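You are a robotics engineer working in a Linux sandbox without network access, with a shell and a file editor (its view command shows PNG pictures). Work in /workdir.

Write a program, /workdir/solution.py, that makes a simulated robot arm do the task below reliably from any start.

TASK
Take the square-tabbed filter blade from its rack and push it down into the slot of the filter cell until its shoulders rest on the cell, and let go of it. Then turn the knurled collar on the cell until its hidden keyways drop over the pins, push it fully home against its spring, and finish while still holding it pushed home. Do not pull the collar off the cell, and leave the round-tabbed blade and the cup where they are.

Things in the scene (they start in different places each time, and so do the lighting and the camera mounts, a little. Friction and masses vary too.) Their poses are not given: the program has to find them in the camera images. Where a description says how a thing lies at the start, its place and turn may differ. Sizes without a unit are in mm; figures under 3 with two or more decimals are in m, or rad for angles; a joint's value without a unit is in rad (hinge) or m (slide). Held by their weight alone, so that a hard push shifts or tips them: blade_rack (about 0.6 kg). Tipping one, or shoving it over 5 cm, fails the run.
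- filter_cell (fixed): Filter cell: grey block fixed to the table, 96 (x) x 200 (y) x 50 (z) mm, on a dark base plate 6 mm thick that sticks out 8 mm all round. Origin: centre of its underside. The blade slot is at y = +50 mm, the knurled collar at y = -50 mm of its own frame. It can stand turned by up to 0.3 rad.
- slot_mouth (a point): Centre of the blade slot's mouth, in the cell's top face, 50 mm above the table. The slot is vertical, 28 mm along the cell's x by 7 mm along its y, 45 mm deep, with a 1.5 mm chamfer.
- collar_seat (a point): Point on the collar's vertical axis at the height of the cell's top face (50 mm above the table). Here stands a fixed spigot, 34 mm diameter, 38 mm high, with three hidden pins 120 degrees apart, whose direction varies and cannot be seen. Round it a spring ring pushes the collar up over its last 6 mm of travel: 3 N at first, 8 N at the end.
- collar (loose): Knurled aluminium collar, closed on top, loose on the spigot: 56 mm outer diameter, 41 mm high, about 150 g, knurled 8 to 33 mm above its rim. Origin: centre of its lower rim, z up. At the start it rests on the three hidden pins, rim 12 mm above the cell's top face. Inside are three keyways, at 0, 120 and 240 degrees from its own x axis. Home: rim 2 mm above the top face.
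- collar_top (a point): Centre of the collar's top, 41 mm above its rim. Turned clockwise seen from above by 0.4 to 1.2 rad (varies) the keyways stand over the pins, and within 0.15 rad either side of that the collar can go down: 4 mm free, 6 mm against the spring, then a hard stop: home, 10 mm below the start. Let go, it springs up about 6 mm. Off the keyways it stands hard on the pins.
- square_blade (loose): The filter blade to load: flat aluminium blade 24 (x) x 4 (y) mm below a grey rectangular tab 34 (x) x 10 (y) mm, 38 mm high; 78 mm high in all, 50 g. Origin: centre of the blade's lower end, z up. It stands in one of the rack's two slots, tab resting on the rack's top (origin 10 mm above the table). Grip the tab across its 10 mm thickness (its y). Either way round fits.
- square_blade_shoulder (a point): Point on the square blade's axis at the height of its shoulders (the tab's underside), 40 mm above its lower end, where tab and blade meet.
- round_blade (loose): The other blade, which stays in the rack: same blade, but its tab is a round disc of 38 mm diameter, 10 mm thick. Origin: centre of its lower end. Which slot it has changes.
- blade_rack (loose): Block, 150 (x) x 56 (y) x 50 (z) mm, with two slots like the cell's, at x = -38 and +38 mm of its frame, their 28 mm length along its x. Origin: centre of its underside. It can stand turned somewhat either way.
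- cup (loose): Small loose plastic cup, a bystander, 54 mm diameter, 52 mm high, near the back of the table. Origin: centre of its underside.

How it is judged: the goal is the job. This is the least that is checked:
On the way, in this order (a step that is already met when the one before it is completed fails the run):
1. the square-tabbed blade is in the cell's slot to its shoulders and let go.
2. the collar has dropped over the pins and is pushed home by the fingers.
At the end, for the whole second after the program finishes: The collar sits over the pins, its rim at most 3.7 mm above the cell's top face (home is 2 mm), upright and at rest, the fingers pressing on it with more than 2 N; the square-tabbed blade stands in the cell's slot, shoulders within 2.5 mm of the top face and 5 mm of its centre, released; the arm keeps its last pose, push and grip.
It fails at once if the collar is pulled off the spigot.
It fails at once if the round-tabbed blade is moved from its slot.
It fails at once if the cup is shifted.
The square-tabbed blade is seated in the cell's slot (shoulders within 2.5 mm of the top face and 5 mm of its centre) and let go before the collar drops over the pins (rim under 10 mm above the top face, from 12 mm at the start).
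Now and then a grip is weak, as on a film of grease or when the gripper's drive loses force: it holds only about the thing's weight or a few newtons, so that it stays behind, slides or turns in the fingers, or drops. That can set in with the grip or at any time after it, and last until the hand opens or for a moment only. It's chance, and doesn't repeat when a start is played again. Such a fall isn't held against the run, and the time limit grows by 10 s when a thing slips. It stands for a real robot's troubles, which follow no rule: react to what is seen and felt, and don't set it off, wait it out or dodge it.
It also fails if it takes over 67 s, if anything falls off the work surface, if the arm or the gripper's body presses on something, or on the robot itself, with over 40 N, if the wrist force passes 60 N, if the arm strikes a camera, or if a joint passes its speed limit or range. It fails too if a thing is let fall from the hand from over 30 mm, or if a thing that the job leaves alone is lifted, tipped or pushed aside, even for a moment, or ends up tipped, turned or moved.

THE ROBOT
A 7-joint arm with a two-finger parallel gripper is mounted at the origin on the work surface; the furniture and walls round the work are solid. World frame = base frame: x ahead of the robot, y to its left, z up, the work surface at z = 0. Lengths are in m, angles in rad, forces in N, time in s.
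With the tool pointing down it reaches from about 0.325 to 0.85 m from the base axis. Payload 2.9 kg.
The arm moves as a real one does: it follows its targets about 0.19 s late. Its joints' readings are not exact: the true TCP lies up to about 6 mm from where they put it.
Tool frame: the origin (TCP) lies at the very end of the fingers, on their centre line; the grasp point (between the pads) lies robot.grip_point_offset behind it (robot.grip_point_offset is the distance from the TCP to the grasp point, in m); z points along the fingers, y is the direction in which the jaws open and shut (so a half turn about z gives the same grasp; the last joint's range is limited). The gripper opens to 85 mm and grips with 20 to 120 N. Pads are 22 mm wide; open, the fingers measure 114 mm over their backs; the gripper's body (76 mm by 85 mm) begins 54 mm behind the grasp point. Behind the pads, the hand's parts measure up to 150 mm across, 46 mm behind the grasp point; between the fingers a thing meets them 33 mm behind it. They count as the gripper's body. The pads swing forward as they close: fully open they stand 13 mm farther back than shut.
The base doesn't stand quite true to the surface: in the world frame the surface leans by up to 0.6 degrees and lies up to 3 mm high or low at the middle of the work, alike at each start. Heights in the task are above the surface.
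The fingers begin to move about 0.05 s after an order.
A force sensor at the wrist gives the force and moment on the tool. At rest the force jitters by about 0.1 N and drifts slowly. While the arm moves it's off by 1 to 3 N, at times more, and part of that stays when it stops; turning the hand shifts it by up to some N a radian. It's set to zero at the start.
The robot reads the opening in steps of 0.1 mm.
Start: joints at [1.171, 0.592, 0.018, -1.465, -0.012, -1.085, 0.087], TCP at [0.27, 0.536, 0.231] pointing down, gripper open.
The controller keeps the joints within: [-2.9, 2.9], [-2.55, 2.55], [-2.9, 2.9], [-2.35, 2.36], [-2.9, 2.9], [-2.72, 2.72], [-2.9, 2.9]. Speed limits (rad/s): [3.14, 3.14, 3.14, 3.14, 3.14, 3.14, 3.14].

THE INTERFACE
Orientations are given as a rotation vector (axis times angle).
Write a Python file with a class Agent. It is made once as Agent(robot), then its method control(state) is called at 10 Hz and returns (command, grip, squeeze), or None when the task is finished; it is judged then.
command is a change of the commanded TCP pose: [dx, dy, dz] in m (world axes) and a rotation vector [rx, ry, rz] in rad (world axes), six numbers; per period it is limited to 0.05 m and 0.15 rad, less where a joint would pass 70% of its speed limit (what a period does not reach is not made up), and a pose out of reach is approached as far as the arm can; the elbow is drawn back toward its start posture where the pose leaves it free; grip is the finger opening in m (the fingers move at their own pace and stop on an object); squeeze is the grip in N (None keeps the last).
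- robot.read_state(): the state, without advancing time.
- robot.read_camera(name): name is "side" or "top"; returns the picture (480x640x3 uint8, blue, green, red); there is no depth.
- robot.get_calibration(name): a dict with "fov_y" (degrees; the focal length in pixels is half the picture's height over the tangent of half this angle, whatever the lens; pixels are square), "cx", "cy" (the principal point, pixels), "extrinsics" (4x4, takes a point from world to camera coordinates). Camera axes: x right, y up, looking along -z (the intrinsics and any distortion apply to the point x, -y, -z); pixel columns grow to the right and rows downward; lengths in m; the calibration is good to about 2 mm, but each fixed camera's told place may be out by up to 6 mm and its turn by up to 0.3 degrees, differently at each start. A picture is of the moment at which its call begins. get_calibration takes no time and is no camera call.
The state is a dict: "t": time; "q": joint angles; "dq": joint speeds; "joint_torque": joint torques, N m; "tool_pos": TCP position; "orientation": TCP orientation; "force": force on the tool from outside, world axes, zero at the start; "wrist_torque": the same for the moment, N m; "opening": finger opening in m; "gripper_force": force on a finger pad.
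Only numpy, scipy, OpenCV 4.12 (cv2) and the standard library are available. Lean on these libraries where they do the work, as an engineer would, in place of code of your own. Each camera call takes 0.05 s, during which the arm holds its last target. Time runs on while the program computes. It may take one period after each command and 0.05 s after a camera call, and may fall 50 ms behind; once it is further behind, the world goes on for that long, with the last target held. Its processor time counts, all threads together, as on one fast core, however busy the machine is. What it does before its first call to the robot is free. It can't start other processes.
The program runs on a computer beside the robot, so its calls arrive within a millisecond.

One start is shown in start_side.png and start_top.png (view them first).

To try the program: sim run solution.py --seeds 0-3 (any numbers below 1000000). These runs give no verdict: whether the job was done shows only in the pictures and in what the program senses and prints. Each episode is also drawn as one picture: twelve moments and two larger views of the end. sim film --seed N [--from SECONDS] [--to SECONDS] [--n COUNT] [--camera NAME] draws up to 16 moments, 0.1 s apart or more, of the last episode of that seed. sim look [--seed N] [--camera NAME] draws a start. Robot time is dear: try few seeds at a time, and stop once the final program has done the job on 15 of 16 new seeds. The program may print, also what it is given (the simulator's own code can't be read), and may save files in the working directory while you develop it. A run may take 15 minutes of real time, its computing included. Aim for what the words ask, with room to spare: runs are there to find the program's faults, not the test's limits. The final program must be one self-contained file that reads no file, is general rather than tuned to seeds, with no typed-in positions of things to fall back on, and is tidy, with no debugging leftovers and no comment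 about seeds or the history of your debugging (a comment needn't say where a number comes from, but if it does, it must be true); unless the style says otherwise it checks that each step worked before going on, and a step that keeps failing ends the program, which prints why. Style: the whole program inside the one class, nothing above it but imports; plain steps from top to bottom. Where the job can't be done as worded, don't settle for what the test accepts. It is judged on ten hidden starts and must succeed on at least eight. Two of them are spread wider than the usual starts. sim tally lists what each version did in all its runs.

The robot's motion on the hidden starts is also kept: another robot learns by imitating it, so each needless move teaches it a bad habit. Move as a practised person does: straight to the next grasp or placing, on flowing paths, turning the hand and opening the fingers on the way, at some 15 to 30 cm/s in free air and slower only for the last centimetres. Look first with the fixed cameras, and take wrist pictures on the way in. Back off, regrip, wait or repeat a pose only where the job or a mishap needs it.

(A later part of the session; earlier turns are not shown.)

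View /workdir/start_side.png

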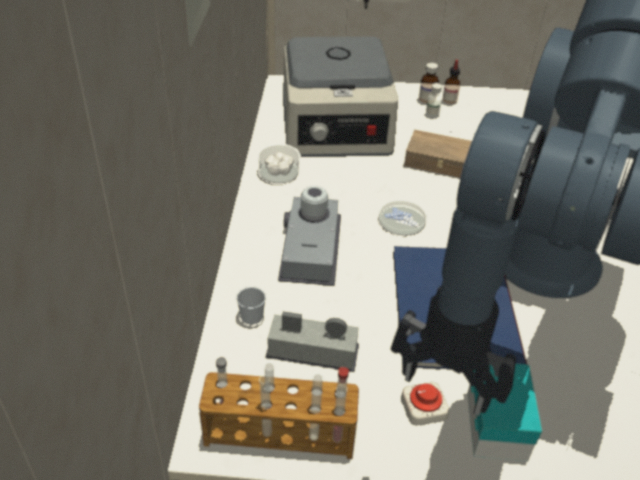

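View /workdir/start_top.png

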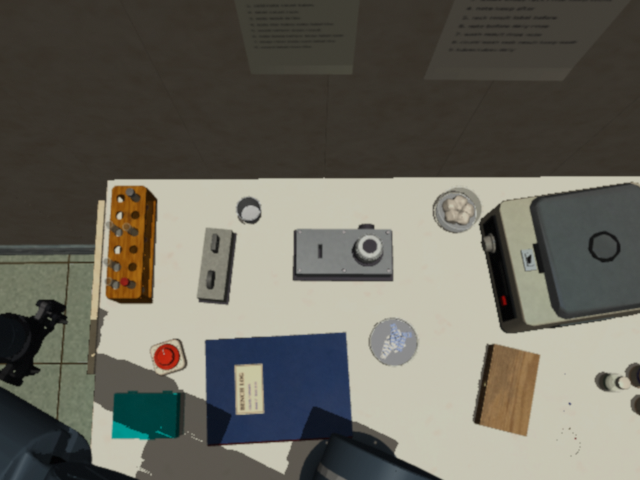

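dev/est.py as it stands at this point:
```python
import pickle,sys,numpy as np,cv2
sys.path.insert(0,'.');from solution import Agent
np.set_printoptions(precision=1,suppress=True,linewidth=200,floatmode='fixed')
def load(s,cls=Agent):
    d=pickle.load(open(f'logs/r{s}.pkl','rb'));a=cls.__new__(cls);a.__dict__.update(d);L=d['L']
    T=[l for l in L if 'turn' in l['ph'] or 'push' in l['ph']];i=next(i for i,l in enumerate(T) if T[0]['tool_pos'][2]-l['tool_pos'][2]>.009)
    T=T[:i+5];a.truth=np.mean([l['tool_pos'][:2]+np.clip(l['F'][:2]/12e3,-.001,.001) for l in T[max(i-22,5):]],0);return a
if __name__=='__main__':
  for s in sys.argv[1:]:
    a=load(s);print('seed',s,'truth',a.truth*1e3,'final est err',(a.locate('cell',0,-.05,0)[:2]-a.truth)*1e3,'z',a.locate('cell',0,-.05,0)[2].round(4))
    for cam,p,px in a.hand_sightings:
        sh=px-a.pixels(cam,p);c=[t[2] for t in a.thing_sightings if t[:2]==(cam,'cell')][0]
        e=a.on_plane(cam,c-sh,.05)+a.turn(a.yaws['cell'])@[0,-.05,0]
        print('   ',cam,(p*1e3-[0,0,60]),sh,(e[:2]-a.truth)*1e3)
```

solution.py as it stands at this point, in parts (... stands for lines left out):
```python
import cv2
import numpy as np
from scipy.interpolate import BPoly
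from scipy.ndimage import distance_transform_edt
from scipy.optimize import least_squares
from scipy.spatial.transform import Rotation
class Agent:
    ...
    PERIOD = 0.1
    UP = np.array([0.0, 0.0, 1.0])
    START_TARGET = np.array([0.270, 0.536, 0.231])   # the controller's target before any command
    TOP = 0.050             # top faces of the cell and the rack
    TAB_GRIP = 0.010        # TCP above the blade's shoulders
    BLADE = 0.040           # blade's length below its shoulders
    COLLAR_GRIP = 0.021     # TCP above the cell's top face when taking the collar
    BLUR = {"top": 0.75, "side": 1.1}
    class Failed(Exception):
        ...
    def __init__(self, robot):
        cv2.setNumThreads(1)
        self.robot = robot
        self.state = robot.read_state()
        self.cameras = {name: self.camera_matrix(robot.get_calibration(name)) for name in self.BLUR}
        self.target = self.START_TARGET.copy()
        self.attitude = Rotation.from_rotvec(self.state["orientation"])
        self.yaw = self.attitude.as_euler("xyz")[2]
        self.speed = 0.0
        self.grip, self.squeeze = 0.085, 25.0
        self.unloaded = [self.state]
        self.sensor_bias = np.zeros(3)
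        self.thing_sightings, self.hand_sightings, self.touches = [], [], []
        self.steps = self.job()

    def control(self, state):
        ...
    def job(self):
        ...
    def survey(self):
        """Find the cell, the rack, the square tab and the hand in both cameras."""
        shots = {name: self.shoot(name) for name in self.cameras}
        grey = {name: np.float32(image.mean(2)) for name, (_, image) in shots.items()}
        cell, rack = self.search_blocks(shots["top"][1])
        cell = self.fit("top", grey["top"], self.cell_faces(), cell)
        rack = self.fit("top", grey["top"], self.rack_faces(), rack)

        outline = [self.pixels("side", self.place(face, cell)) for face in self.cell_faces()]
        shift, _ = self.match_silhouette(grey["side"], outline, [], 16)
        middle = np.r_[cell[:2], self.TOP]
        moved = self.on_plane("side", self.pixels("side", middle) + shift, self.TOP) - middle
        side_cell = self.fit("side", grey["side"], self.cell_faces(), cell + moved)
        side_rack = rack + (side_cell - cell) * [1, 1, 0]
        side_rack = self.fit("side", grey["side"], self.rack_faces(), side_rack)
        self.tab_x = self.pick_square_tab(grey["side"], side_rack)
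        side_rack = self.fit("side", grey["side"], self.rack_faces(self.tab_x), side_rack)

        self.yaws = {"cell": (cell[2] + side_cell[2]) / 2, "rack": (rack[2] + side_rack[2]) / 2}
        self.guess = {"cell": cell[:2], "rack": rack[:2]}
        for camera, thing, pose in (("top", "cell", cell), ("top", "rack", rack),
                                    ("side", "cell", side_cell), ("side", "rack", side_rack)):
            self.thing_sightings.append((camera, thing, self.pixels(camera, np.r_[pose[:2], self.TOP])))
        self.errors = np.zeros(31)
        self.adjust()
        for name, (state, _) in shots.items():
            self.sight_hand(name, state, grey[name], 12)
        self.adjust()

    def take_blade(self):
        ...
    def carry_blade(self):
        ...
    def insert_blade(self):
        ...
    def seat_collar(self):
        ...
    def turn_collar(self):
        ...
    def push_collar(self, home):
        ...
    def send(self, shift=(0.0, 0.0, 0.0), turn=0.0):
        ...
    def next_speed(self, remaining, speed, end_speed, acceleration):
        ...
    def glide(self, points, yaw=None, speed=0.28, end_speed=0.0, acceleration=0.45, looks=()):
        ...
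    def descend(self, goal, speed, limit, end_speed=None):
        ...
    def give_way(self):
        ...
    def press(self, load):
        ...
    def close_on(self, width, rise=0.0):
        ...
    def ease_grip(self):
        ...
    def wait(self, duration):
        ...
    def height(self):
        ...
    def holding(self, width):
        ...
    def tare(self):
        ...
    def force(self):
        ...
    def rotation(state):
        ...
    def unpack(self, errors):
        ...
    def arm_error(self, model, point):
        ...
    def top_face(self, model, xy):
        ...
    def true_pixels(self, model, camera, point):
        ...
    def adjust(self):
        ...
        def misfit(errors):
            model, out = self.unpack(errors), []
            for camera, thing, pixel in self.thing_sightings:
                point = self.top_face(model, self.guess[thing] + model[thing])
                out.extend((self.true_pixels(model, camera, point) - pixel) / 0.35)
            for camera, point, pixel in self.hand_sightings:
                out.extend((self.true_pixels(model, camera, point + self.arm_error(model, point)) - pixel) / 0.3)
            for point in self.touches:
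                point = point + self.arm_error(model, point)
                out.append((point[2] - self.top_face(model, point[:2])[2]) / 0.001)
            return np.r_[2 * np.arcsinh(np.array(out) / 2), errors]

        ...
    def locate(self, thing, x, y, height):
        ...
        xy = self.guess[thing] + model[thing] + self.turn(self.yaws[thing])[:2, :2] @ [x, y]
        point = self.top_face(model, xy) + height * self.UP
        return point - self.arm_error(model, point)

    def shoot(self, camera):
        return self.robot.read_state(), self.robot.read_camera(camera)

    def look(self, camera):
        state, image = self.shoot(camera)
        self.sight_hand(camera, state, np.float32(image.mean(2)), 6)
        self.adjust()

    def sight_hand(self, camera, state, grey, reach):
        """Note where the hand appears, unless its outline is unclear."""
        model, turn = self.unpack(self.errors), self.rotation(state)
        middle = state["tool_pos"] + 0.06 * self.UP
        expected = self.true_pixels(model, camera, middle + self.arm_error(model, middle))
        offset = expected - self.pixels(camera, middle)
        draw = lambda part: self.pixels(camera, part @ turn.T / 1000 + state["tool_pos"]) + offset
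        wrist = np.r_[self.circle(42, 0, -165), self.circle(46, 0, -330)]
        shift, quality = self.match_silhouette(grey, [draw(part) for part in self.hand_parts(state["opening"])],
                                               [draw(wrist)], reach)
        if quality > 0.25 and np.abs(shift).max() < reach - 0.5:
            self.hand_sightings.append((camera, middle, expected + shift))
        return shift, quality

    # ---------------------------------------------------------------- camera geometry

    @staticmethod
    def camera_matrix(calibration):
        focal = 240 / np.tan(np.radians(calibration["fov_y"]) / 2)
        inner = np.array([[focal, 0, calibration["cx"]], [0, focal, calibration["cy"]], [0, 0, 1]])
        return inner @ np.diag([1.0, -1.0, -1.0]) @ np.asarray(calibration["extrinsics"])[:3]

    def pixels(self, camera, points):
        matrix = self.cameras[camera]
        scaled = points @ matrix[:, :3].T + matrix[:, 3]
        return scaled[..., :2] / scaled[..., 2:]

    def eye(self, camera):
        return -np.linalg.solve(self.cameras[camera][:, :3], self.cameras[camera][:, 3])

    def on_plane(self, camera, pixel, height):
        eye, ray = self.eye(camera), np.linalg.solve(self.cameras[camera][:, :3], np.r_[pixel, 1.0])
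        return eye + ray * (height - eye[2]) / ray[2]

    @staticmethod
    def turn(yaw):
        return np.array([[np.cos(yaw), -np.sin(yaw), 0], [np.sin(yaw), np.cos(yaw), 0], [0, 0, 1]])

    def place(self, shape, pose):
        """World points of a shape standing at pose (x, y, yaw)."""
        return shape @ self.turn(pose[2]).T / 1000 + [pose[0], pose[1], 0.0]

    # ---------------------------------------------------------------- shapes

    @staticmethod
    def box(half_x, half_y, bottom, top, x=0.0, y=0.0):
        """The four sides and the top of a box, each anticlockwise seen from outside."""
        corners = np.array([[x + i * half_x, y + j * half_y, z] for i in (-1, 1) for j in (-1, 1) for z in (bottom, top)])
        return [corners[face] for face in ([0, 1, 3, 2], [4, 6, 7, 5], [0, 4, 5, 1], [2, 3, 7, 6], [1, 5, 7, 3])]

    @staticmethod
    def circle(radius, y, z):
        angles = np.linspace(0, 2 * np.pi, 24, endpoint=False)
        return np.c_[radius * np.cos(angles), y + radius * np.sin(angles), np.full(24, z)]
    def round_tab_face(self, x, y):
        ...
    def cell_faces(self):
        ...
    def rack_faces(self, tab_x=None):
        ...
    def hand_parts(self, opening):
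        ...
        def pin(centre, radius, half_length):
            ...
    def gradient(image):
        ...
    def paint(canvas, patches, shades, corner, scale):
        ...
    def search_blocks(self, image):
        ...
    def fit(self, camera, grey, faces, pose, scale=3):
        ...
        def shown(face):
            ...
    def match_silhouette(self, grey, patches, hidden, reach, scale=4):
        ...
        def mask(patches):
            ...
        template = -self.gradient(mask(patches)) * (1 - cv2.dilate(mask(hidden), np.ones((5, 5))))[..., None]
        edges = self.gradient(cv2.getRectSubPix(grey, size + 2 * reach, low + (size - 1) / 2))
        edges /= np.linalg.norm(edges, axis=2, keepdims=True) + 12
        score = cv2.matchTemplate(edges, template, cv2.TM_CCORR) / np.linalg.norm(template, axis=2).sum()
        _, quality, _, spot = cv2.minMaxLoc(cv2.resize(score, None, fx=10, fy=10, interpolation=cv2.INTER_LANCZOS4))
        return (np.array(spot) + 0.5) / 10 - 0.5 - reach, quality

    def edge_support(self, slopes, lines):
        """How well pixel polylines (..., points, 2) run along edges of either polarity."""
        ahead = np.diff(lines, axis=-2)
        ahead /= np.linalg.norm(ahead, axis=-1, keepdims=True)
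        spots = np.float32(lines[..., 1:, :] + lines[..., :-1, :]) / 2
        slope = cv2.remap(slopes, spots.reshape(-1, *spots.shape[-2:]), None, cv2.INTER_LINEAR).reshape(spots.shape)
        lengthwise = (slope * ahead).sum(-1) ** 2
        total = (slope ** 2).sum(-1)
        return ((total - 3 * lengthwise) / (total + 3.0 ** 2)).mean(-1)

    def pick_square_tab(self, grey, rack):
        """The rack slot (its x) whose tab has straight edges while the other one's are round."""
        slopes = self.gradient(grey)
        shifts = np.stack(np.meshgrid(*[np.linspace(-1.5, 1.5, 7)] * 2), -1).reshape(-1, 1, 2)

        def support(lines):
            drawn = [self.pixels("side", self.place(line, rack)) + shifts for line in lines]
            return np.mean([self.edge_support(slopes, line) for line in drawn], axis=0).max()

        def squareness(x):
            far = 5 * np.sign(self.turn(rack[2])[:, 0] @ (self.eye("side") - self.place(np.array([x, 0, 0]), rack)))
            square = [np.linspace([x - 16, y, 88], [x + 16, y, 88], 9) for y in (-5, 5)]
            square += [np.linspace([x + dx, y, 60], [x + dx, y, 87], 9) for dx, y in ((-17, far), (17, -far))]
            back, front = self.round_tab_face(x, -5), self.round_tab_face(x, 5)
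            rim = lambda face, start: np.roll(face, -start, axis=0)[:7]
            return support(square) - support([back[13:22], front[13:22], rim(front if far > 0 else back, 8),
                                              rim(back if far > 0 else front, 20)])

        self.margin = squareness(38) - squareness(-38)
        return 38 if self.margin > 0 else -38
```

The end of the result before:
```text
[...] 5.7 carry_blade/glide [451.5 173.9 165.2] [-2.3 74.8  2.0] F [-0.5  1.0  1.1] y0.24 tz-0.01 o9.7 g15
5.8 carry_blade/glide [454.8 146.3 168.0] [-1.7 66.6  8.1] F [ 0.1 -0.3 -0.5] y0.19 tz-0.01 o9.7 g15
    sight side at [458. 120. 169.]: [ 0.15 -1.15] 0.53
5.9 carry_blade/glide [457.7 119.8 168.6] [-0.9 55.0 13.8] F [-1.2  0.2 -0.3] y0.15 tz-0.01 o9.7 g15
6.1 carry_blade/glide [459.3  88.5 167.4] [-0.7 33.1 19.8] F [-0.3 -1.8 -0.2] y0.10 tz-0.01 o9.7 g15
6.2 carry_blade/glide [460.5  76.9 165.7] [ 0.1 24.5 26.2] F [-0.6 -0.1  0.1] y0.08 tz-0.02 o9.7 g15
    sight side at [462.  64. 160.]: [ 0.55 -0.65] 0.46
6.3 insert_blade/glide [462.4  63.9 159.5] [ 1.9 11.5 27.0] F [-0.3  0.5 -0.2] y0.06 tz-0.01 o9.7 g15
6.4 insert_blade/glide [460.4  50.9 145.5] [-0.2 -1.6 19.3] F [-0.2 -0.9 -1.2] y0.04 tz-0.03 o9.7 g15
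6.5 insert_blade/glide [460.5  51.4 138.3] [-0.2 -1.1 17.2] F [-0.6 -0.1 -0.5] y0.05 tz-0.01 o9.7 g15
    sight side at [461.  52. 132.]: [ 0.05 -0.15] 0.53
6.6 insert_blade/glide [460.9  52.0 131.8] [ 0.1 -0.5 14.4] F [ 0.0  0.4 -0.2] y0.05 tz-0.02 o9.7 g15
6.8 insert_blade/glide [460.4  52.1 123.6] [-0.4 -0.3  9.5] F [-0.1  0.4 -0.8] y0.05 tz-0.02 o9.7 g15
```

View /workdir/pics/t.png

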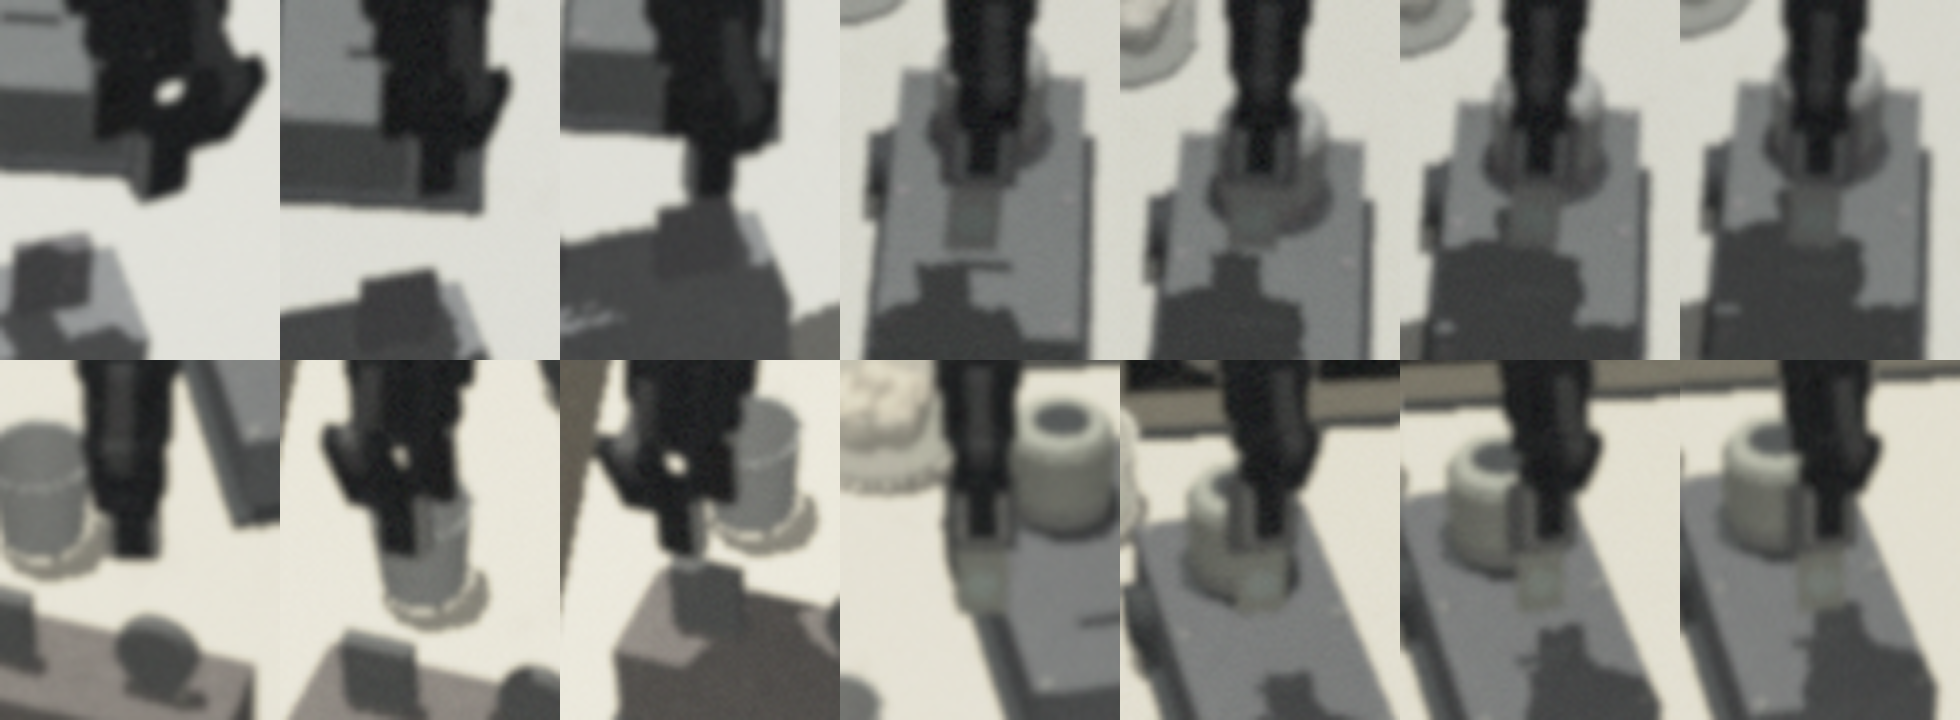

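```bash
cd /workdir; cat > dev/v10.py <<'E'
import sys;sys.path.insert(0,'dev');from est import *
rows=[]
for s in (1,3,4,5):
    a=load(s);r=[]
    for k in (2,3,6,9,12):
        n,st,im=a.pics[k];m=a.unpack(a.errors);mid=st['tool_pos']+[0,0,.06];off=a.true_pixels(m,n,mid+a.arm_error(m,mid))-a.pixels(n,mid)
        c=a.pixels(n,st['tool_pos']+[0,0,.1])+off;z=cv2.resize(cv2.getRectSubPix(im,(100,124),tuple(c)),None,fx=4,fy=4,interpolation=cv2.INTER_CUBIC);z=np.uint8(255*np.clip(z/170,0,1)**.7)
        for p in a.pixels(n,a.circle(33,0,-163)@a.rotation(st).T/1e3+st['tool_pos'])+off: cv2.circle(z,tuple(np.int32((p-c)*4+[200,248])),1,(0,0,255),-1)
        r.append(z)
    rows.append(np.hstack(r))
cv2.imwrite('pics/t.png',np.vstack(rows))
E
python3 dev/v10.py
```

View /workdir/pics/t.png

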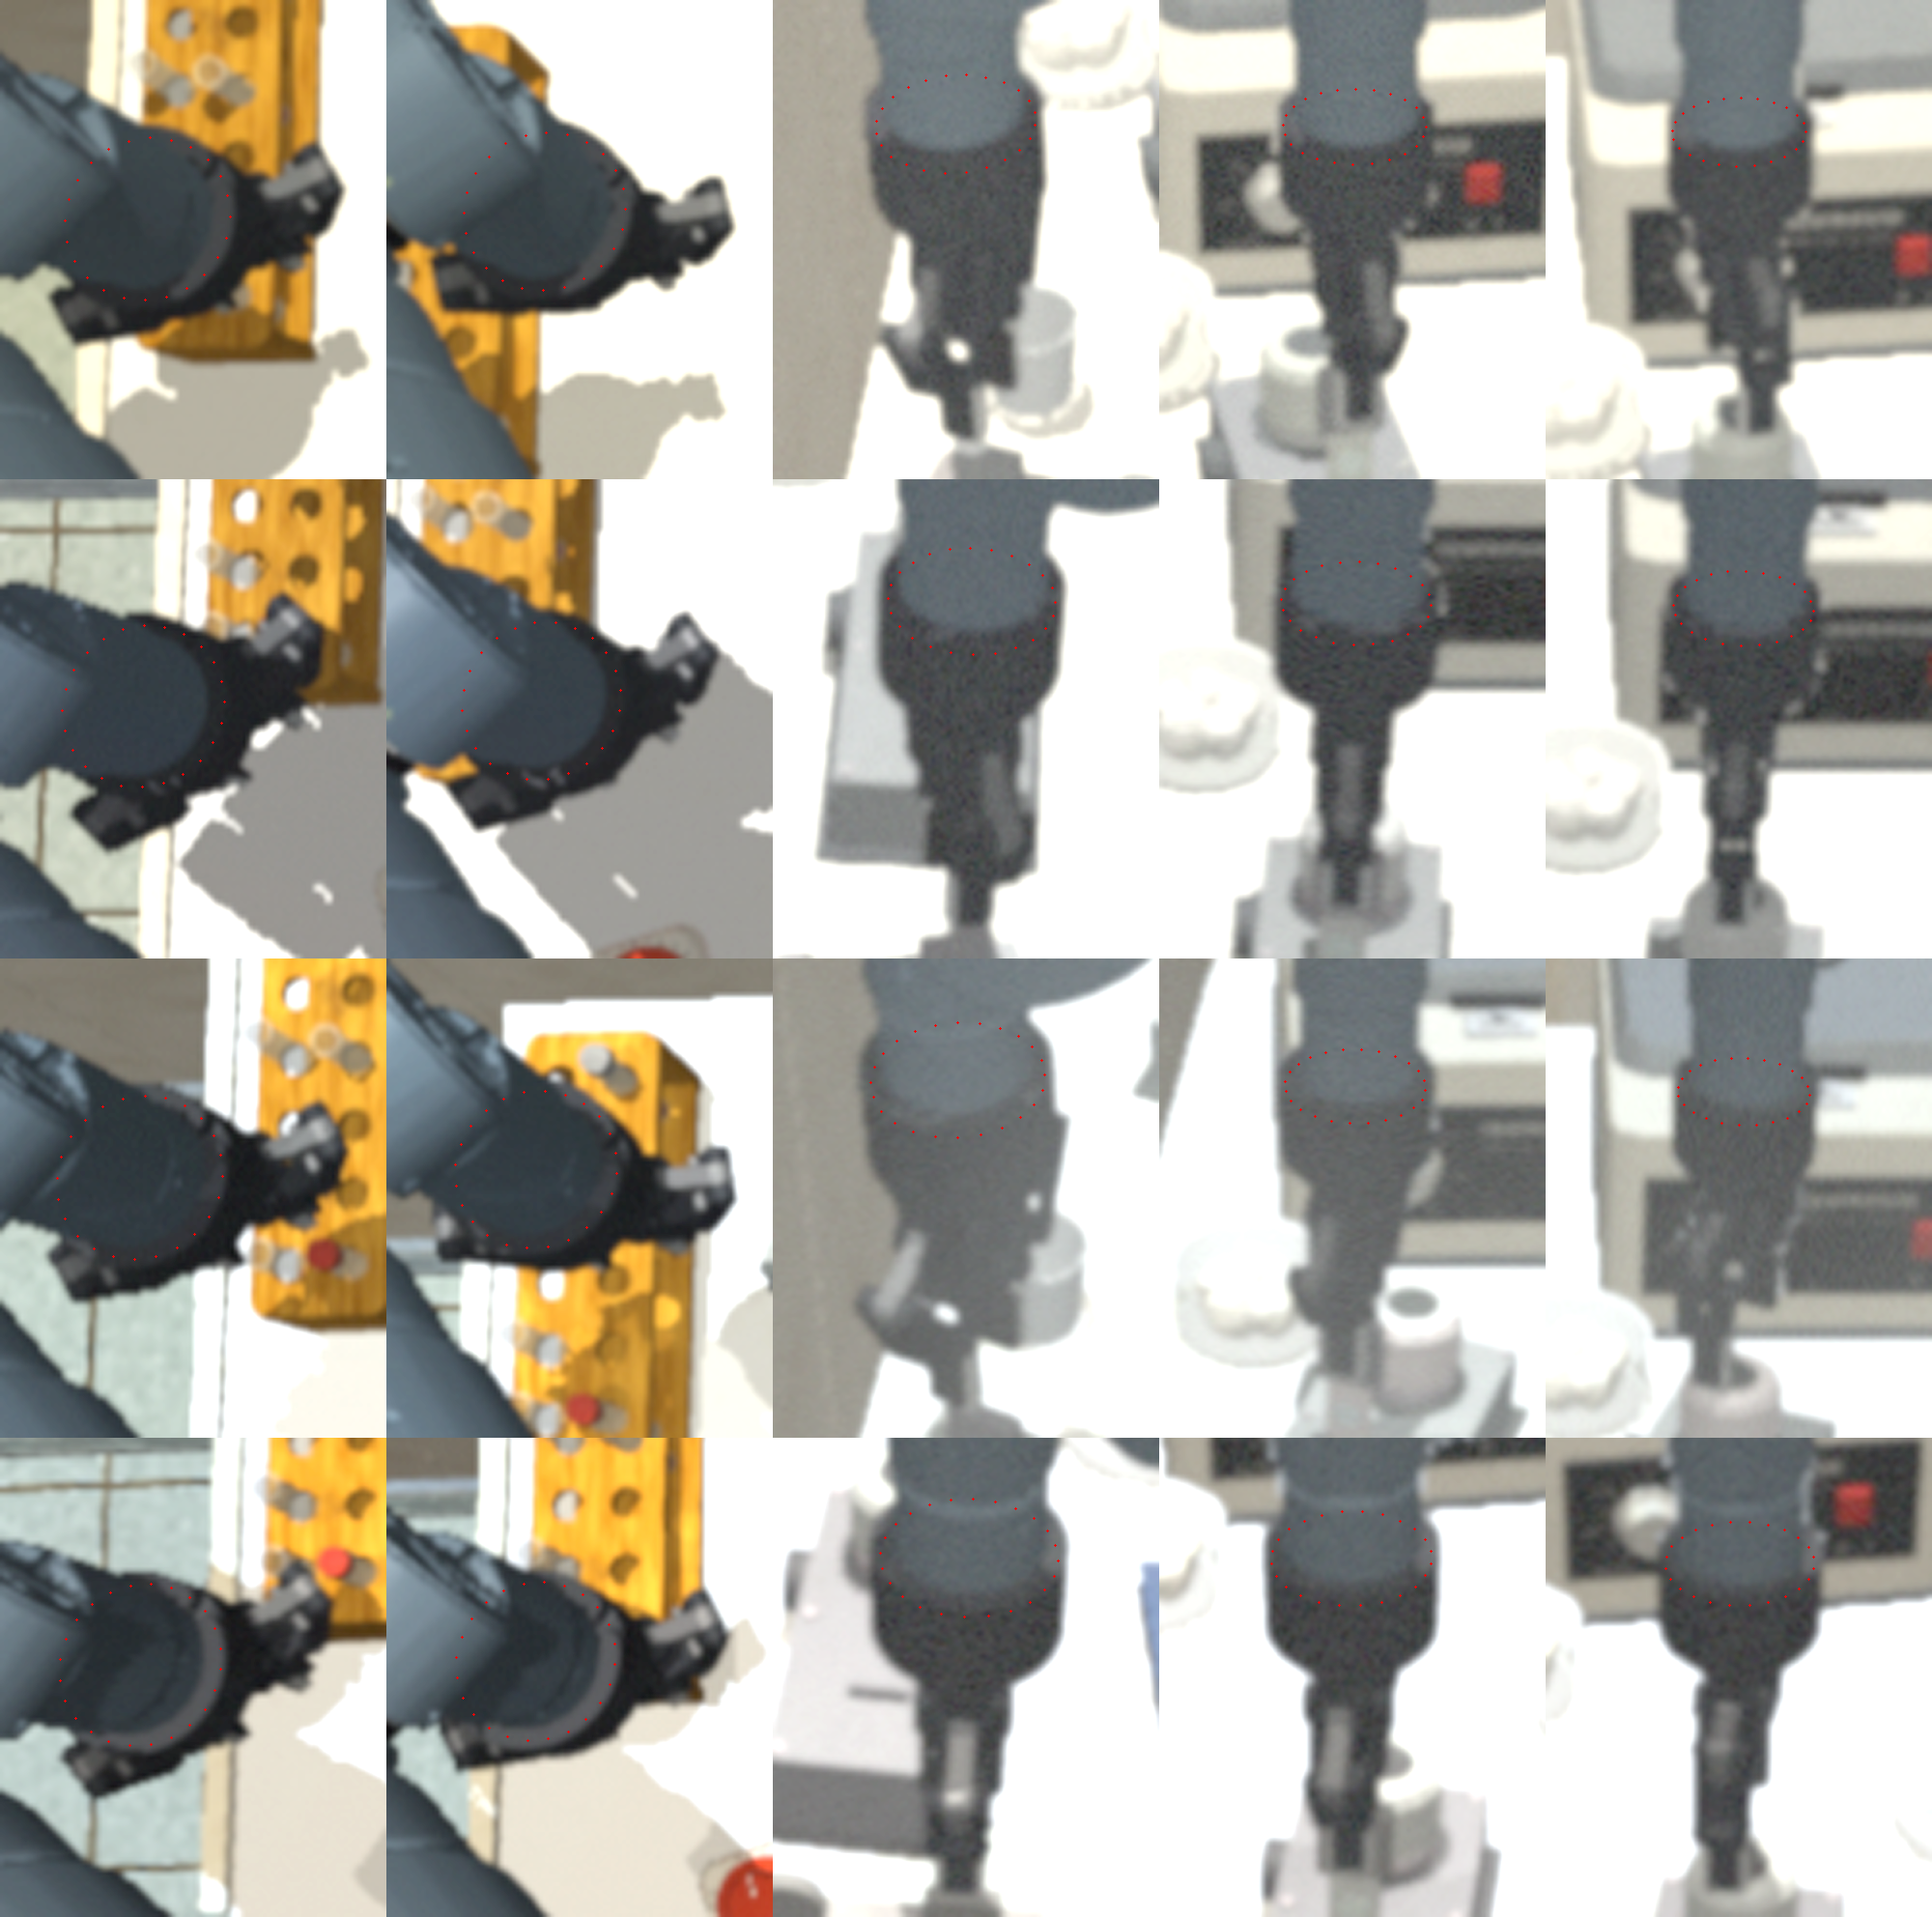

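```bash
cd /workdir; cat > dev/arc.py <<'E'
import sys;sys.path.insert(0,'dev');from est import *
def arc(a,n,st,im,off,r=30,z=-171,reach=4):
    eye=a.eye(n);c=st['tool_pos']+a.rotation(st)@[0,0,z/1e3];d=eye-c;az=np.arctan2(d[1],d[0])
    t=az+np.linspace(-1.25,1.25,60);ring=lambda rr:a.pixels(n,c+rr/1e3*np.c_[np.cos(t),np.sin(t),0*t]@(a.rotation(st)@np.diag([1,-1,-1])@a.turn(-Rz(st))).T)+off
    p=ring(r);tg=np.gradient(p,axis=0);nn=np.c_[tg[:,1],-tg[:,0]];nn*=np.sign(((a.pixels(n,c)+off-p)*nn).sum())
    nn/=np.linalg.norm(nn,axis=1).sum()
    ch=cv2.GaussianBlur(np.float32(im[...,0])-im[...,2],(0,0),.8);g=a.gradient(ch)
    s=np.arange(-reach,reach+.01,.125);S=np.stack(np.meshgrid(s,s),-1).reshape(-1,1,2)
    v=(cv2.remap(g,np.float32(p+S),None,cv2.INTER_CUBIC)*nn).sum((1,2));k=v.argmax();return S[k,0],v[k]
from scipy.spatial.transform import Rotation
Rz=lambda st:Rotation.from_rotvec(st['orientation']).as_euler('xyz')[2]*0+np.arctan2(*Agent.rotation(st)[1::-1,0])
def offs(a,n,st):
    m=a.unpack(a.errors);mid=st['tool_pos']+[0,0,.06];return a.true_pixels(m,n,mid+a.arm_error(m,mid))-a.pixels(n,mid)
if __name__=='__main__':
  A=[load(s) for s in range(6)]
  for r in (28,29,30,31,32):print(r,[np.round(np.mean([arc(a,n,st,im,offs(a,n,st),r,-171,5)[1] for a in A for n,st,im in a.pics[2::3] if n==c]),3) for c in ('top','side')])
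  for a in A:
    print()
    for n,st,im in a.pics:
        o=offs(a,n,st);s,v=arc(a,n,st,im,o);c=[t[2] for t in a.thing_sightings if t[:2]==(n,'cell')][0]
        e=a.on_plane(n,c-s-o,.05)+a.turn(a.yaws['cell'])@[0,-.05,0]
        print('   ',n,st['tool_pos']*1e3,s,s+o,'%.1f'%v,(e[:2]-a.truth)*1e3)
E
python3 dev/arc.py
```

```text
28 [np.float64(1.953), np.float64(2.065)]
29 [np.float64(2.085), np.float64(2.053)]
30 [np.float64(2.199), np.float64(2.029)]
31 [np.float64(2.288), np.float64(1.986)]
32 [np.float64(2.319), np.float64(1.93)]

    top [269.0 536.3 230.9] [-1.4 -0.4] [-1.5 -6.0] 2.2 [-8.6 -5.5]
    side [269.1 536.3 230.9] [ 0.1 -2.0] [-1.6 -1.2] 2.3 [-5.6  9.7]
    top [356.0 443.6 227.5] [-0.9 -0.8] [-0.5 -5.7] 2.1 [-8.0 -3.4]
    top [394.9 401.4 222.1] [ 4.0 -4.0] [ 4.6 -8.6] 4.0 [-14.3   7.3]
    side [430.9 360.3 208.3] [ 0.4 -0.9] [ 0.0 -0.0] 2.4 [-2.2  6.5]
    side [473.0 309.1 173.5] [-0.1 -0.9] [0.0 0.1] 2.7 [-2.3  6.2]
    side [480.0 190.5 161.6] [-0.1 -0.5] [0.4 0.7] 2.5 [-1.5  4.4]
    side [478.3 122.6 149.5] [-0.4 -0.5] [0.3 0.8] 2.6 [-1.7  4.0]
    side [474.9 103.4 107.2] [-0.6 -0.5] [0.1 0.9] 2.5 [-1.9  3.8]
    side [459.6  41.1 136.2] [-0.2 -0.6] [0.5 0.9] 2.5 [-1.3  3.9]

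    top [269.0 536.3 230.9] [-1.6  0.2] [-5.0  0.2] 1.6 [-4.5 -5.5]
    side [269.1 536.3 230.9] [ 0.9 -2.0] [-2.1 -6.3] 2.1 [-6.8 13.7]
    top [390.8 395.0 225.7] [ 3.6 -4.0] [ 1.1 -3.6] 3.4 [-12.3   7.6]
    top [442.4 329.5 217.8] [-1.0 -0.4] [-3.2  0.2] 1.7 [-4.4 -1.7]
    side [493.6 265.3 202.4] [ 0.1 -0.8] [-0.2 -5.2] 2.3 [-3.0 10.0]
    side [541.3 208.6 176.3] [ 0.0 -0.8] [ 0.0 -5.1] 2.1 [-2.4  9.7]
    side [568.2 189.8 114.0] [ 0.0 -0.8] [ 0.2 -4.9] 2.3 [-2.1  9.0]
    side [487.1  62.7 170.1] [0.5 0.0] [ 0.9 -4.2] 2.0 [-0.5  6.7]
    side [442.5  -4.8 158.0] [0.5 0.0] [ 1.0 -4.0] 2.0 [-0.2  6.3]
    side [433.2 -16.0 133.3] [0.6 0.2] [ 1.1 -3.7] 2.1 [0.0 5.1]
    side [431.3 -17.8 120.6] [0.8 0.0] [ 1.3 -3.9] 2.0 [0.3 5.7]
    side [452.2 -93.5 135.0] [4.0 0.2] [ 4.8 -3.7] 2.0 [7.6 5.3]
    side [ 459.0 -112.4  112.0] [0.5 0.1] [ 1.4 -3.7] 2.0 [0.5 5.3]

    top [269.0 536.3 230.9] [-1.5 -0.2] [-2.7 -5.2] 1.2 [-5.8 -6.7]
    side [269.1 536.3 231.0] [ 0.8 -1.5] [-7.5  0.4] 3.4 [-7.0  7.1]
    top [335.6 457.6 223.4] [-1.2 -0.4] [-2.2 -4.9] 1.2 [-5.3 -5.7]
    top [388.5 396.3 214.1] [ 4.0 -4.0] [ 3.3 -8.3] 6.1 [-12.4   6.4]
    side [411.5 366.9 202.7] [ 0.8 -1.1] [-5.7  0.6] 3.6 [-3.4  6.6]
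    side [444.6 325.2 165.0] [ 0.5 -1.4] [-5.5  0.4] 3.6 [-3.1  7.2]
    side [453.1 312.2 111.8] [-0.1 -0.9] [-6.0  1.0] 3.6 [-3.8  5.2]
    side [510.8 115.1 166.2] [ 0.5 -0.1] [-4.5  1.4] 2.7 [-0.8  4.0]
    side [530.6   5.2 151.4] [ 0.2 -0.2] [-4.4  1.3] 2.8 [-0.5  4.6]
    side [537.4  -0.7 101.8] [ 0.1 -0.4] [-4.4  1.2] 2.7 [-0.6  4.7]
    side [524.1 -77.3 133.3] [0.4 0.0] [-4.0  1.5] 2.5 [0.2 3.9]

    top [269.0 536.3 230.9] [-1.5  0.2] [ 1.2 -1.9] 1.9 [-3.2 -4.9]
    side [269.1 536.3 230.9] [ 0.9 -2.1] [-1.7 -6.1] 2.0 [-4.3  6.5]
    top [332.7 422.6 224.3] [-1.1 -0.2] [ 1.8 -2.1] 1.9 [-3.5 -3.6]
    top [371.8 349.9 211.6] [-0.8 -0.5] [ 2.4 -2.1] 2.1 [-3.5 -2.4]
    side [399.9 302.1 203.3] [ 0.9 -1.2] [-0.0 -6.2] 2.2 [-1.0  7.2]
    side [428.1 247.9 166.8] [ 0.0 -0.9] [-0.6 -5.9] 1.9 [-2.1  6.2]
    side [434.2 235.5 112.7] [ 0.0 -0.8] [-0.5 -5.7] 2.0 [-1.8  5.4]
    side [457.7 119.8 168.6] [ 0.8 -0.1] [ 0.7 -5.7] 1.9 [0.5 5.9]
    side [462.4  63.9 159.5] [0.2 0.0] [ 0.4 -5.8] 1.9 [-0.1  6.0]
    side [460.9  52.0 131.8] [1.1 0.1] [ 1.3 -5.6] 1.7 [1.7 5.7]
    side [460.8  52.2 120.4] [0.4 0.1] [ 0.5 -5.6] 1.8 [0.3 5.4]
    side [461.5 -24.3 130.9] [0.5 0.5] [ 0.9 -5.5] 2.0 [1.0 5.4]
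    side [467.2 -45.7 109.1] [0.2 0.1] [ 0.7 -5.9] 1.7 [0.5 6.5]

    top [269.0 536.3 230.9] [-1.5  0.0] [-1.2 -0.5] 1.2 [-6.3 -5.2]
    side [269.1 536.3 230.9] [ 1.0 -2.2] [-3.0 -6.0] 1.4 [-5.2 17.4]
    top [396.5 443.9 226.9] [-1.2 -0.4] [-0.2 -0.2] 1.4 [-5.5 -3.2]
    top [465.1 396.1 215.6] [ 4.0 -4.0] [ 5.3 -3.5] 6.2 [-12.1   8.8]
    side [511.6 363.4 201.9] [ 0.0 -1.6] [-1.6 -4.4] 1.6 [-1.9 12.5]
    side [562.4 322.6 171.2] [-0.4 -1.0] [-1.7 -3.6] 1.4 [-1.7  9.8]
    side [579.2 316.6 113.2] [-0.1 -1.0] [-1.5 -3.6] 1.5 [-1.3  9.8]
    side [521.9  87.7 168.5] [ 0.2 -0.8] [-0.9 -2.2] 1.5 [0.3 5.5]
    side [496.8 -15.1 155.5] [ 1.0 -0.5] [-0.1 -1.6] 1.6 [2.1 3.6]
    side [491.6 -27.3 132.1] [ 0.5 -0.2] [-0.7 -1.3] 1.5 [1.0 2.6]
    side [490.4 -28.4 120.5] [ 0.0 -0.2] [-1.2 -1.4] 1.4 [-0.1  2.5]
    side [ 473.5 -102.1  133.4] [-0.2 -0.1] [-1.4 -1.0] 1.7 [-0.4  1.2]
    side [ 466.1 -127.9  112.7] [ 0.5 -0.5] [-0.7 -1.3] 1.5 [1.0 2.4]

    top [269.0 536.3 230.9] [-1.4 -0.2] [-0.2 -2.9] 1.4 [-6.5 -2.4]
    side [269.1 536.3 230.9] [ 0.4 -2.2] [-1.9 -6.8] 1.4 [-2.3 14.7]
    top [319.2 450.0 224.0] [-1.4 -0.4] [ 0.1 -2.6] 1.3 [-5.8 -1.9]
    top [347.1 400.7 214.4] [ 4.0 -4.0] [ 5.6 -5.9] 7.1 [-12.5  10.1]
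    side [374.7 356.5 203.5] [ 0.8 -1.4] [-0.6 -5.5] 1.5 [ 0.2 11.0]
    side [394.1 322.0 176.6] [ 0.1 -1.0] [-1.0 -5.0] 1.3 [-0.7  9.6]
    side [401.5 303.5 110.8] [-0.6 -0.8] [-1.7 -4.5] 1.4 [-2.0  8.4]
    side [427.8 220.0 166.6] [ 0.1 -0.8] [-0.6 -4.4] 1.4 [0.1 8.1]
    side [439.7 159.0 159.2] [ 0.1 -1.0] [-0.4 -4.4] 1.4 [0.4 8.2]
    side [440.1 146.0 130.3] [-0.4 -0.6] [-0.9 -4.0] 1.6 [-0.4  6.9]
    side [439.9 146.2 119.6] [-0.2 -0.4] [-0.8 -3.7] 1.4 [-0.2  6.2]
    side [428.7  72.1 131.4] [0.0 0.1] [-0.3 -2.9] 1.4 [0.6 4.1]
    side [428.3  46.2 111.2] [ 0.1 -0.5] [-0.2 -3.5] 1.4 [1.0 5.5]
```

```bash
cd /workdir; python3 - <<'E'
s=open('solution.py').read()
a=s.index("    def look(self, camera):");b=s.index("    # ---------------------------------------------------------------- camera geometry")
s=s[:a]+'''    def look(self, camera):
        state, image = self.shoot(camera)
        self.sight_hand(camera, state, image, 5)
        self.adjust()
        if camera == "side" and self.holding(0.010):
            self.sight_blade(state, image)

    def hand_pixels(self, camera, state, shape):
        """Where points of the tool frame should appear, by the errors known so far."""
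        model = self.unpack(self.errors)
        points = shape @ self.rotation(state).T / 1000 + state["tool_pos"]
        return self.true_pixels(model, camera, points + self.arm_error(model, state["tool_pos"]))

    def sight_hand(self, camera, state, image, reach):
        """Note where the gripper's outline and the rim of the wrist appear, if they are clear."""
        def note(height, shift, blur):
            pixel = self.hand_pixels(camera, state, np.array([0.0, 0.0, -height])) + shift
            point = state["tool_pos"] - self.rotation(state)[:, 2] * height / 1000
            self.hand_sightings.append((camera, state["tool_pos"], point, pixel, np.array(blur)))

        parts = self.hand_parts(state["opening"]) + [np.r_[self.circle(42, 0, -165), self.circle(46, 0, -330)]]
        *parts, wrist = np.split(self.hand_pixels(camera, state, np.vstack(parts)), np.cumsum([len(p) for p in parts])[:-1])
        shift, quality = self.match_silhouette(np.float32(image.mean(2)), parts, [wrist], reach)
        if quality < 0.25 or np.abs(shift).max() > reach - 0.5:
            return shift, quality
        if reach > 5:
            note(70, shift, (1.0, 1.5))
        elif camera == "top":
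            note(70, shift, (0.3, 0.3))
        else:
            note(70, shift, (0.3, 0.7))
            toward = self.rotation(state).T @ (self.eye(camera) - state["tool_pos"])
            angles = np.arctan2(toward[1], toward[0]) + np.linspace(-1.2, 1.2, 50)
            rim = np.c_[29 * np.cos(angles), 29 * np.sin(angles), np.full(50, -self.RIM)]
            note(self.RIM, self.match_blue_edge(image, self.hand_pixels(camera, state, rim)), (0.6, 0.3))
        return shift, quality

    def sight_blade(self, state, image):
        """Score how well each way of lying in the fingers fits the blade's edges in a side picture."""
        front = np.sign(self.rotation(state)[:, 1] @ (self.eye("side") - state["tool_pos"]))
        lean = np.sign(self.rotation(state)[:, 0] @ (self.eye("side") - state["tool_pos"])) * front
        lines = [np.linspace([side * 12, -2 * side * lean, 8], [side * 12, -2 * side * lean, 38], 8) for side in (-1, 1)]
        lines += [np.linspace([side * 17, -5 * side * lean, -22], [side * 17, -5 * side * lean, -2], 8) for side in (-1, 1)]
        lines += [np.linspace([-11, 2 * front, 40], [11, 2 * front, 40], 8), np.linspace([-16, 5 * front, 0], [16, 5 * front, 0], 8)]
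        x, y, z = np.array(lines).T[..., None] * np.ones(len(self.BLADE_POSES))
        across, down, tilt = self.BLADE_POSES.T
        z = z + self.PIVOT + down
        moved = np.array([across + x * np.cos(tilt) + z * np.sin(tilt), y,
                          z * np.cos(tilt) - x * np.sin(tilt) - self.PIVOT + 1000 * self.hang]).T
        colour = np.float32(image)
        slopes = [self.gradient(colour.mean(2)), self.gradient(cv2.GaussianBlur(colour[..., 0] - colour[..., 2], (0, 0), 1.0))]
        self.blade_scores.append(self.edge_support(slopes, self.hand_pixels("side", state, moved)).mean(1))

'''+s[b:]
s=s.replace('''    BLUR = {''','''    RIM = 171               # mm from the TCP to where the blue wrist meets the black gripper
    PIVOT = 24              # mm from the blade's shoulders to the middle of the grip
    BLADE_POSES = np.mgrid[-4:4.1:1, -5:26:1.5, -0.36:0.37:0.03].reshape(3, -1).T    # across, down (mm), tilt
    BLUR = {''')
s=s.replace("self.thing_sightings, self.hand_sightings, self.touches = [], [], []","self.thing_sightings, self.hand_sightings, self.touches, self.blade_scores = [], [], [], []")
s=s.replace('''        for name, (state, _) in shots.items():
            self.sight_hand(name, state, grey[name], 12)''','''        for name, (state, image) in shots.items():
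            self.sight_hand(name, state, image, 12)''')
s=s.replace('''            for camera, point, pixel in self.hand_sightings:
                out.extend((self.true_pixels(model, camera, point + self.arm_error(model, point)) - pixel) / 0.3)''','''            for camera, tool, point, pixel, blur in self.hand_sightings:
                out.extend((self.true_pixels(model, camera, point + self.arm_error(model, tool)) - pixel) / blur)''')
a=s.index("    def edge_support(");b=s.index("    def pick_square_tab")
s=s[:a]+'''    def match_blue_edge(self, image, line):
        """The pixel shift that lays a line on the lower edge of a blue area."""
        blue = cv2.GaussianBlur(np.clip(np.float32(image[..., 0]) - image[..., 2], -8, 30), (0, 0), 0.8)
        normals = np.gradient(line, axis=0)[:, ::-1] * [1, -1]
        normals *= -np.sign(normals[:, 1].sum())
        shifts = np.mgrid[-3:3.01:0.125, -3:3.01:0.125].reshape(2, -1).T
        slopes = cv2.remap(self.gradient(blue), np.float32(line + shifts[:, None]), None, cv2.INTER_CUBIC)
        return shifts[(slopes * normals).sum((1, 2)).argmax()]

    @staticmethod
    def edge_support(gradients, lines):
        """How well pixel polylines (..., points, 2) run along edges of either polarity."""
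        ahead = np.diff(lines, axis=-2)
        ahead /= np.linalg.norm(ahead, axis=-1, keepdims=True)
        spots = np.float32(lines[..., 1:, :] + lines[..., :-1, :]) / 2
        slopes = np.array([cv2.remap(gradient, spots.reshape(len(spots), -1, 2), None, cv2.INTER_LINEAR).reshape(spots.shape)
                           for gradient in gradients])
        lengthwise, total = ((slopes * ahead).sum(-1) ** 2).sum(0), (slopes ** 2).sum((0, -1))
        return ((total - 3 * lengthwise) / (total + 3.0 ** 2)).mean(-1)

'''+s[b:]
s=s.replace("slopes = self.gradient(grey)\n        shifts","slopes = [self.gradient(grey)]\n        shifts")
open('solution.py','w').write(s)
E
cat > dev/est2.py <<'E'
import sys,time;sys.path.insert(0,'dev');from est import *
cv2.setNumThreads(1)
def redo(a,upto=99,blade=False):
    a.hand_sightings=[];a.touches=[];a.errors=np.zeros(len(a.errors));a.adjust();a.blade_scores=[]
    for k,(n,st,im) in enumerate(a.pics[:upto]):
        if st['tool_pos'][2]<.09:continue
        a.sight_hand(n,st,im,12 if k<2 else 5)
        if k:a.adjust()
        if blade and abs(st['opening']-.01)<.003:
            t=time.time();a.sight_blade(st,im);sc=a.blade_scores[-1];i=sc.argmax();n0=np.abs(a.BLADE_POSES/[1,1,.03]).sum(1).argmin();print('   ',st['tool_pos']*1e3,a.BLADE_POSES[i]*[1,1,100],'%.2f nominal %.2f  %.3fs'%(sc[i],sc[n0],time.time()-t))
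if __name__=='__main__':
  for s in sys.argv[1:]:
    a=load(s);redo(a,blade=True);print(s,(a.locate('cell',0,-.05,0)[:2]-a.truth)*1e3,'z %.1f'%(a.locate('cell',0,-.05,0)[2]*1e3),a.BLADE_POSES[np.sum(a.blade_scores[-3:],0).argmax()]*[1,1,100])
E
OMP_NUM_THREADS=1 python3 dev/est2.py 0 1 2 3 4 5
```

```text
    [480.0 190.5 161.6] [ 1.0  1.0 -3.0] 0.65 nominal 0.64  0.293s
    [478.3 122.6 149.5] [0.0 1.0 0.0] 0.72 nominal 0.69  0.082s
    [474.9 103.4 107.2] [ 3.0 -0.5 -6.0] 0.67 nominal 0.53  0.115s
0 [-0.5  0.0] z 48.2 [ 1.0  1.0 -3.0]
    [487.1  62.7 170.1] [ 4.0 -0.5 -6.0] 0.51 nominal 0.45  0.210s
    [442.5  -4.8 158.0] [-1.0 -0.5  3.0] 0.50 nominal 0.49  0.082s
    [433.2 -16.0 133.3] [ 1.0 -0.5 -3.0] 0.69 nominal 0.69  0.080s
    [431.3 -17.8 120.6] [ 1.0 -0.5 -3.0] 0.54 nominal 0.52  0.081s
1 [-0.8  2.7] z 49.4 [ 0.0 -0.5  0.0]
    [453.1 312.2 111.8] [-3.0 -2.0  3.0] 0.59 nominal 0.38  0.114s
    [510.8 115.1 166.2] [ 1.0 -2.0 -3.0] 0.56 nominal 0.50  0.080s
    [530.6   5.2 151.4] [-3.0 -2.0  3.0] 0.60 nominal 0.35  0.079s
    [537.4  -0.7 101.8] [ 2.0 -2.0 -6.0] 0.37 nominal 0.15  0.078s
2 [-0.1 -0.7] z 47.5 [ 1.0 -2.0 -6.0]
    [457.7 119.8 168.6] [ 2.0 -0.5  0.0] 0.59 nominal 0.54  0.084s
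    [462.4  63.9 159.5] [0.0 2.5 3.0] 0.37 nominal 0.32  0.082s
    [460.9  52.0 131.8] [-2.0  2.5  6.0] 0.37 nominal 0.23  0.083s
    [460.8  52.2 120.4] [-2.0 -0.5  6.0] 0.43 nominal 0.39  0.083s
3 [0.1 1.1] z 47.6 [-1.0  1.0  6.0]
    [521.9  87.7 168.5] [-1.0 -2.0  3.0] 0.77 nominal 0.70  0.075s
    [496.8 -15.1 155.5] [ 0.0 -0.5  6.0] 0.54 nominal 0.51  0.075s
    [491.6 -27.3 132.1] [-2.0 -2.0  6.0] 0.49 nominal 0.38  0.075s
    [490.4 -28.4 120.5] [-3.0 -3.5  0.0] 0.40 nominal 0.17  0.074s
4 [-0.5 -0.6] z 49.7 [-1.0 -2.0  0.0]
    [427.8 220.0 166.6] [-1.0 -2.0  0.0] 0.77 nominal 0.72  0.076s
    [439.7 159.0 159.2] [1.0 1.0 3.0] 0.66 nominal 0.53  0.078s
    [440.1 146.0 130.3] [-2.0 -0.5  3.0] 0.65 nominal 0.62  0.076s
    [439.9 146.2 119.6] [ 0.0 -2.0 -3.0] 0.56 nominal 0.54  0.077s
5 [0.2 1.0] z 48.2 [ 1.0 -0.5  0.0]
```

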